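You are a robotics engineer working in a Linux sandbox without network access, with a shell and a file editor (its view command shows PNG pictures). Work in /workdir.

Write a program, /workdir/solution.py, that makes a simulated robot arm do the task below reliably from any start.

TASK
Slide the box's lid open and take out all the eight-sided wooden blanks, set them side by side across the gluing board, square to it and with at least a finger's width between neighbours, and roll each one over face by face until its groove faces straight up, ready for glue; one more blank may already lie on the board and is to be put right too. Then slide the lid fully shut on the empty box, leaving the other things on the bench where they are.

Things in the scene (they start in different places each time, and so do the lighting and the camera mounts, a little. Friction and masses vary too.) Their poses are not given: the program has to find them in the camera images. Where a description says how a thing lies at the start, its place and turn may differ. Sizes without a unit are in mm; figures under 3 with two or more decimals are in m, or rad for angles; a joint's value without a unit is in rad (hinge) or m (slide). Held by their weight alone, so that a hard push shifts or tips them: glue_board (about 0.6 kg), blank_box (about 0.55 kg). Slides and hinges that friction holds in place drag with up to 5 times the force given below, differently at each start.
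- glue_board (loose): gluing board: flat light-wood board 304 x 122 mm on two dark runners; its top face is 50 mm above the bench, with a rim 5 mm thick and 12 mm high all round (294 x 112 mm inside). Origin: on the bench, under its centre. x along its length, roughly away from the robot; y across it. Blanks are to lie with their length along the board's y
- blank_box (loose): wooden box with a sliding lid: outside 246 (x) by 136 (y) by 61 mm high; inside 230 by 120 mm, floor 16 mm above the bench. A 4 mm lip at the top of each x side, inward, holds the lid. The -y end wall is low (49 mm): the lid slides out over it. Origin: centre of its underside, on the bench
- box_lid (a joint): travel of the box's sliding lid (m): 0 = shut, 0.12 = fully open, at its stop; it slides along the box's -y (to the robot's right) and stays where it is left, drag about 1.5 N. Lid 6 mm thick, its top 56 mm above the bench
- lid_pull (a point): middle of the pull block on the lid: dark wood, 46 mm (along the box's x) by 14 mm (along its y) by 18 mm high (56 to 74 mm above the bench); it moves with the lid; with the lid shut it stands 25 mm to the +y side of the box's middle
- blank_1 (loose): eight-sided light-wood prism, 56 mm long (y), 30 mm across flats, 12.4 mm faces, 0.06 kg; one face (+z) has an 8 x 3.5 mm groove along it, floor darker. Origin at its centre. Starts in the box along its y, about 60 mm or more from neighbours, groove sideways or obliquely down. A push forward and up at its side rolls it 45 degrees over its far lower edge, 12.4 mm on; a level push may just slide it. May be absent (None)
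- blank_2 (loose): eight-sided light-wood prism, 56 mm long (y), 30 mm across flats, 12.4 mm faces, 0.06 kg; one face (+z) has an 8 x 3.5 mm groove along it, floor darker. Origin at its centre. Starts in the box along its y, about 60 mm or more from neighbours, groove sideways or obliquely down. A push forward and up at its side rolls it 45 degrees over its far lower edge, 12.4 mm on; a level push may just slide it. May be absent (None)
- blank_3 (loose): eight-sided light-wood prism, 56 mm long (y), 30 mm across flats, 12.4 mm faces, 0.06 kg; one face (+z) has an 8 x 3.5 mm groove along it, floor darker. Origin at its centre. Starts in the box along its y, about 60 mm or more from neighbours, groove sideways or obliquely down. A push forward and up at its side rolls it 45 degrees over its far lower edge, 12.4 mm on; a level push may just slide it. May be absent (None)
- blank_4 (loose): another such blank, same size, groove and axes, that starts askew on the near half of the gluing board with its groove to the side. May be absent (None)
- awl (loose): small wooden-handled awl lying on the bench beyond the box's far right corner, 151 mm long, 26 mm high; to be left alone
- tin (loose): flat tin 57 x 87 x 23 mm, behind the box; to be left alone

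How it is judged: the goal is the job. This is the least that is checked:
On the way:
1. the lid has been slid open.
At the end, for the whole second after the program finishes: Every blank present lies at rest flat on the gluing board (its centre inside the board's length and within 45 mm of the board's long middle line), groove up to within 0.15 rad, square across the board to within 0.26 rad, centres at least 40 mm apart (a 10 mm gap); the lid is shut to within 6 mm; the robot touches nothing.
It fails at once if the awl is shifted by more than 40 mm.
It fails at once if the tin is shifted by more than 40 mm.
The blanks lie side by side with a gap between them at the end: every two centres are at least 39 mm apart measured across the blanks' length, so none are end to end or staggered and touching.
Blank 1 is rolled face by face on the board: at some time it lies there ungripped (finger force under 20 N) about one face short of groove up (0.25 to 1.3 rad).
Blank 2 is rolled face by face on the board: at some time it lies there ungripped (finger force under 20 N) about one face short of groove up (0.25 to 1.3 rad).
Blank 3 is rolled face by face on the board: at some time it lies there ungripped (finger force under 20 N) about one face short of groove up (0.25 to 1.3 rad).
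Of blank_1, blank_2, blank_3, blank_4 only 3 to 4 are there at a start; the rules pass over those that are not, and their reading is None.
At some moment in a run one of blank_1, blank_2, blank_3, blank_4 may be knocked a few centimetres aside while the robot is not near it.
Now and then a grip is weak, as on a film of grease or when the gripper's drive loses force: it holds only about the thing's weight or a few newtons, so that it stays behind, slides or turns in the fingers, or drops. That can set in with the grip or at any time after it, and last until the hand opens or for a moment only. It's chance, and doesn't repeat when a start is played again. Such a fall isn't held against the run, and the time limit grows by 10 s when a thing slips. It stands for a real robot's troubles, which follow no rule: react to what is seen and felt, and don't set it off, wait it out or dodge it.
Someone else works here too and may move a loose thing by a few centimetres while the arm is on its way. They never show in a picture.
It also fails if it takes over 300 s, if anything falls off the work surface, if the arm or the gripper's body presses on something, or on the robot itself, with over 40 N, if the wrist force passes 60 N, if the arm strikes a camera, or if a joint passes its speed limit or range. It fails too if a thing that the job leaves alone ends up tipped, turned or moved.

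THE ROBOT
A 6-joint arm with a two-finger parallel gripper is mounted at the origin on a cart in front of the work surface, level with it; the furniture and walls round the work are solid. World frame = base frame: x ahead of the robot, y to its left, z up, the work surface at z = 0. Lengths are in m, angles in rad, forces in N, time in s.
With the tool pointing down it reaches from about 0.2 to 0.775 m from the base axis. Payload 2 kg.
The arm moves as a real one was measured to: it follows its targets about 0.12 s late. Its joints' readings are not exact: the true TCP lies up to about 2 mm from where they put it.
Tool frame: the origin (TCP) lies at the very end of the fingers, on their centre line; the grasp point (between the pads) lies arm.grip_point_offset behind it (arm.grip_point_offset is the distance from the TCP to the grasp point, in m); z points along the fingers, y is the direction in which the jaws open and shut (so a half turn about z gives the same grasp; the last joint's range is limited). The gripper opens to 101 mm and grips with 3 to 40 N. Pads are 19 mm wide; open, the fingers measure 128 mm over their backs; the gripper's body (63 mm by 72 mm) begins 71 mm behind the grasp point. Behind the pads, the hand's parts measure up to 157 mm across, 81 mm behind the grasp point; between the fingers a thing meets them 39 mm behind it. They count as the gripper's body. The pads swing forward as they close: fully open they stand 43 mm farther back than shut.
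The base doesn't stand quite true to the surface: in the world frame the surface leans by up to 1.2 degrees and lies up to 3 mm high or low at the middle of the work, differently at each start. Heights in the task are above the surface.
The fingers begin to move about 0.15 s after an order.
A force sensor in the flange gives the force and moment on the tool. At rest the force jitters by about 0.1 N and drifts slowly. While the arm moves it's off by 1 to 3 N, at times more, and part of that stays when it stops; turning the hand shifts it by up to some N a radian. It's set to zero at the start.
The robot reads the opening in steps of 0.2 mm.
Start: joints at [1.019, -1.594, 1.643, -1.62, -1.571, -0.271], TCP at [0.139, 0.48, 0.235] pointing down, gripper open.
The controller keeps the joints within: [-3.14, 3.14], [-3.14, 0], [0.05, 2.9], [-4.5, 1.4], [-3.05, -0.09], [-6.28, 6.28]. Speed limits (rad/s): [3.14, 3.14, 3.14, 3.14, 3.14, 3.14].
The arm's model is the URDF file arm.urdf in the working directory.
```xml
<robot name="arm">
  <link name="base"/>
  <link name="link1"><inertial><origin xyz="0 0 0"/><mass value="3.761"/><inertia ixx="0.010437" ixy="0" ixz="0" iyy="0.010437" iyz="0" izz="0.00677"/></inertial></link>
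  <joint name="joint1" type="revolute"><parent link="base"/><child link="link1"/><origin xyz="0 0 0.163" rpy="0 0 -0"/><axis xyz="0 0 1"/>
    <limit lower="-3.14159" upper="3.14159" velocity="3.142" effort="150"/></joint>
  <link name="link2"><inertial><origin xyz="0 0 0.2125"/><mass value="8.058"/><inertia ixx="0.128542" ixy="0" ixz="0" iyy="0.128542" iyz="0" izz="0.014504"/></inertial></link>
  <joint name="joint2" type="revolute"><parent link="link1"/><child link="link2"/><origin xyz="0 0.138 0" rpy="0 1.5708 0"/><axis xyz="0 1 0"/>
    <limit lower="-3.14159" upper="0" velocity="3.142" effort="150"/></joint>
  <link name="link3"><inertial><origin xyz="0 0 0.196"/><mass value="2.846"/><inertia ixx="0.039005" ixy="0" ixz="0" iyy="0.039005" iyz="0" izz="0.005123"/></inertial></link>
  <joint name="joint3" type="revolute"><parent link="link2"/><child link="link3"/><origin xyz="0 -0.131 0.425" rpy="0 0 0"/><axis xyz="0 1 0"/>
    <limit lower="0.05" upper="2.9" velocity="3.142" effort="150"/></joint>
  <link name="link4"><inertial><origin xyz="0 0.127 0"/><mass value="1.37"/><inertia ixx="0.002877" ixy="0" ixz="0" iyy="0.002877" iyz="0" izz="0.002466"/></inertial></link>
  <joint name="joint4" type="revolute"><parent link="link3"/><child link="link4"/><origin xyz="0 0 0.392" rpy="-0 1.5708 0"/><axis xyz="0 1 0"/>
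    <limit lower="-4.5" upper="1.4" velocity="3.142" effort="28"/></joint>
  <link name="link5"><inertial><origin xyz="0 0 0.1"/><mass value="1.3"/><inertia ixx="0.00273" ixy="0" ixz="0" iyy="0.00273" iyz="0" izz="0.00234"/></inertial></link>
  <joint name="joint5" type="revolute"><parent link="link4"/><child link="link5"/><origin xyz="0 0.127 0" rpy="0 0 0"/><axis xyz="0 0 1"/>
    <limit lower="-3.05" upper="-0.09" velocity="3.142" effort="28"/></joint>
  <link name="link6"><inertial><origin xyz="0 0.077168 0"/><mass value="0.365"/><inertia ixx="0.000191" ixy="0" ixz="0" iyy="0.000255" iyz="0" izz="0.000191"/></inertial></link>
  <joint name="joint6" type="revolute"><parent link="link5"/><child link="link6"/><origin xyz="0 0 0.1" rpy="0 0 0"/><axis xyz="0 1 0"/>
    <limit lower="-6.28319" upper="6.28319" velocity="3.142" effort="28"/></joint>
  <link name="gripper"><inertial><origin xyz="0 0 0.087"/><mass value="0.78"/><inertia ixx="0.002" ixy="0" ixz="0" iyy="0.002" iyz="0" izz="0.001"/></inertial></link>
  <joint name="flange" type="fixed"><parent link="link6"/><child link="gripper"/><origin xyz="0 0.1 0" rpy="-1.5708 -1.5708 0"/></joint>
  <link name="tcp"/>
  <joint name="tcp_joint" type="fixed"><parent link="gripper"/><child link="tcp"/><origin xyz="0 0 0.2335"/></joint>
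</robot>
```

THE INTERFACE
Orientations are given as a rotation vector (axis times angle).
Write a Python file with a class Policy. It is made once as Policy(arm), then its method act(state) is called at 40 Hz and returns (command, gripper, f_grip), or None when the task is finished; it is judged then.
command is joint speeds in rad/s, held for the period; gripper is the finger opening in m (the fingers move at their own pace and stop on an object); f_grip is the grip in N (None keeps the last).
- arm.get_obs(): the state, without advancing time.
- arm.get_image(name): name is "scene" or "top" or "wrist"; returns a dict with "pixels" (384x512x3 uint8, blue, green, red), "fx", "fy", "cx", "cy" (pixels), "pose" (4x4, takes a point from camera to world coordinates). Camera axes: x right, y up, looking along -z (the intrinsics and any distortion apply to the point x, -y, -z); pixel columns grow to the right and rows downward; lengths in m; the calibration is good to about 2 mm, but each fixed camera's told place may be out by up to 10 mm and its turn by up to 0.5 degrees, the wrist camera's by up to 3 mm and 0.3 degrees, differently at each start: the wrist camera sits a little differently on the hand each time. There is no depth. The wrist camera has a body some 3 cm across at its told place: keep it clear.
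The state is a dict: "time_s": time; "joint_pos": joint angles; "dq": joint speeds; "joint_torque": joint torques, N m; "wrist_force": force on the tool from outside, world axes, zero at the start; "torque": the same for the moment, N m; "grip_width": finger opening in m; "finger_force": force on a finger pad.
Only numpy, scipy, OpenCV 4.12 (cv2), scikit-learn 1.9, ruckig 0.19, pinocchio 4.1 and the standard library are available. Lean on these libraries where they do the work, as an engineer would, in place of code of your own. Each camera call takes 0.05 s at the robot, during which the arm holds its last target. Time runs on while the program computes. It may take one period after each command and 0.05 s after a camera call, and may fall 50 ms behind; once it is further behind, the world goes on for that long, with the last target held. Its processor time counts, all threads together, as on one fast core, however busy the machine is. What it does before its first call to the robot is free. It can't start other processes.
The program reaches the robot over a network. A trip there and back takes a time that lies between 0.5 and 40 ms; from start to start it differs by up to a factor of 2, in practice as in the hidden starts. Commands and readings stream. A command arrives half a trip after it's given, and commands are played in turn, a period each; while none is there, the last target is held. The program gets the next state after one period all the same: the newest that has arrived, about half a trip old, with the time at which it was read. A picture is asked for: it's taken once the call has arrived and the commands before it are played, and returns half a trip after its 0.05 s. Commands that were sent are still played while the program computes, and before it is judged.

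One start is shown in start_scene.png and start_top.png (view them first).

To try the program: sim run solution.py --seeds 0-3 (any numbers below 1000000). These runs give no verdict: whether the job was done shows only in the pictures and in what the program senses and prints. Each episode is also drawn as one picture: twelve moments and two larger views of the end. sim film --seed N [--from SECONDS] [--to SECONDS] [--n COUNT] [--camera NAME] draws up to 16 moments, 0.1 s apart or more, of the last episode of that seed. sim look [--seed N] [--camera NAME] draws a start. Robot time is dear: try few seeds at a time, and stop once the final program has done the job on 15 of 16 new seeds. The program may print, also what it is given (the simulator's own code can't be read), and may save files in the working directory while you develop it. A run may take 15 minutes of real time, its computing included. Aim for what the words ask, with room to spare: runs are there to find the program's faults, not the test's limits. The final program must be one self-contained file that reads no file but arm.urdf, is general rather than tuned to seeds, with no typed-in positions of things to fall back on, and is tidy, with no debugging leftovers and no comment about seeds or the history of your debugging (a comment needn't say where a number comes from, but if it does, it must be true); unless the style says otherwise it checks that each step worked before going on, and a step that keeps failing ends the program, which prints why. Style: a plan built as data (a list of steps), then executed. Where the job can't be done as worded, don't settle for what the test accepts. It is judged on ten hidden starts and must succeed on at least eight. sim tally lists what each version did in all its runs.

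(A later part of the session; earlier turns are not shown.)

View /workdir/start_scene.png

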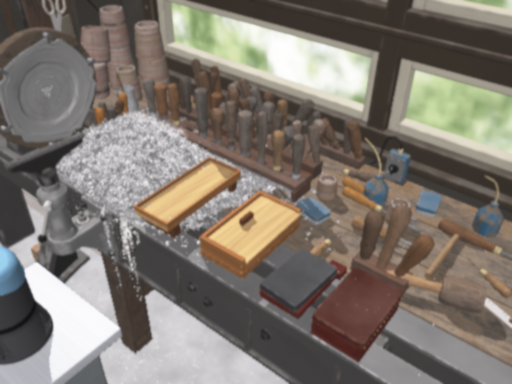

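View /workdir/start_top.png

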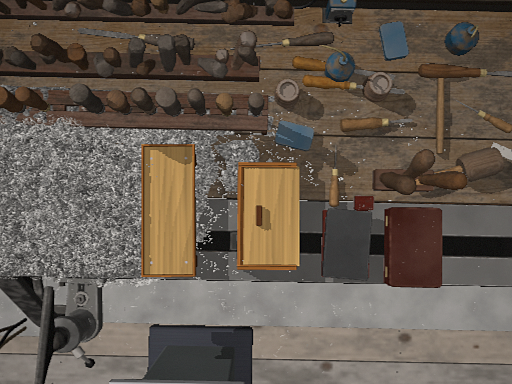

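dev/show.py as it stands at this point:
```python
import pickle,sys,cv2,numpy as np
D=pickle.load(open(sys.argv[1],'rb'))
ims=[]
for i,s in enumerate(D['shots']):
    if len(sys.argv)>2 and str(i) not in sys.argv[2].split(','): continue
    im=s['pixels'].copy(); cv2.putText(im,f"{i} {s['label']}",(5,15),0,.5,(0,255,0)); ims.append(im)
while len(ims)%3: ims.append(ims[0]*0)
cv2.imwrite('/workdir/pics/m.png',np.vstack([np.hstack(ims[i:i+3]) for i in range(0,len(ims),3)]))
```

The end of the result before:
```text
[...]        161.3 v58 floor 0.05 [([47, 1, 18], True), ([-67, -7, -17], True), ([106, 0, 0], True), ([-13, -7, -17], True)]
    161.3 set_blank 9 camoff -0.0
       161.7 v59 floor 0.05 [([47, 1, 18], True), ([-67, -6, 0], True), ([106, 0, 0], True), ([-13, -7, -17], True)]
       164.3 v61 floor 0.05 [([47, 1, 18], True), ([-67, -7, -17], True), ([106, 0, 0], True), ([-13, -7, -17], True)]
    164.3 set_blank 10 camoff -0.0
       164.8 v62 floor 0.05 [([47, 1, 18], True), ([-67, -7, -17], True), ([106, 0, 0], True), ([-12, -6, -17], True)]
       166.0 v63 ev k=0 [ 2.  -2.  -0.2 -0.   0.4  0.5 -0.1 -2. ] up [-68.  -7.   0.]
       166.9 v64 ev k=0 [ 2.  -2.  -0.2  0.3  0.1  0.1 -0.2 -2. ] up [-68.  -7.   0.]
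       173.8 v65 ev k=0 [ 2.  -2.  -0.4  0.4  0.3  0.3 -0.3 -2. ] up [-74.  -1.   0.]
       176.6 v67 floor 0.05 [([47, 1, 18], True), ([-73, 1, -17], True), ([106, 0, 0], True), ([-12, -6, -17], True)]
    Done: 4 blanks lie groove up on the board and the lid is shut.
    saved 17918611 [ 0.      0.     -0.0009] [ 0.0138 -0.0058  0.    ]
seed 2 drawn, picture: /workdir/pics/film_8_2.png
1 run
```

View /workdir/pics/film_8_2.png

```bash
cd /workdir; cat > dev/show.py <<'E'
import pickle,sys,cv2,numpy as np
D=pickle.load(open(f'/workdir/data/r_{sys.argv[1]}.pkl','rb'))
ims=[]
for i in map(int,sys.argv[2].split(',')):
    s,_,t=D['views'][i]; im=s['pixels'].copy(); cv2.putText(im,f"v{i} {t:.1f}",(5,15),0,.5,(0,255,0)); ims.append(im)
while len(ims)%3: ims.append(ims[0]*0)
cv2.imwrite('/workdir/pics/m.png',np.vstack([np.hstack(ims[i:i+3]) for i in range(0,len(ims),3)]))
E
python3 dev/show.py 17918611 12,13,26,29,31,47,48,66,67
```

View /workdir/pics/m.png

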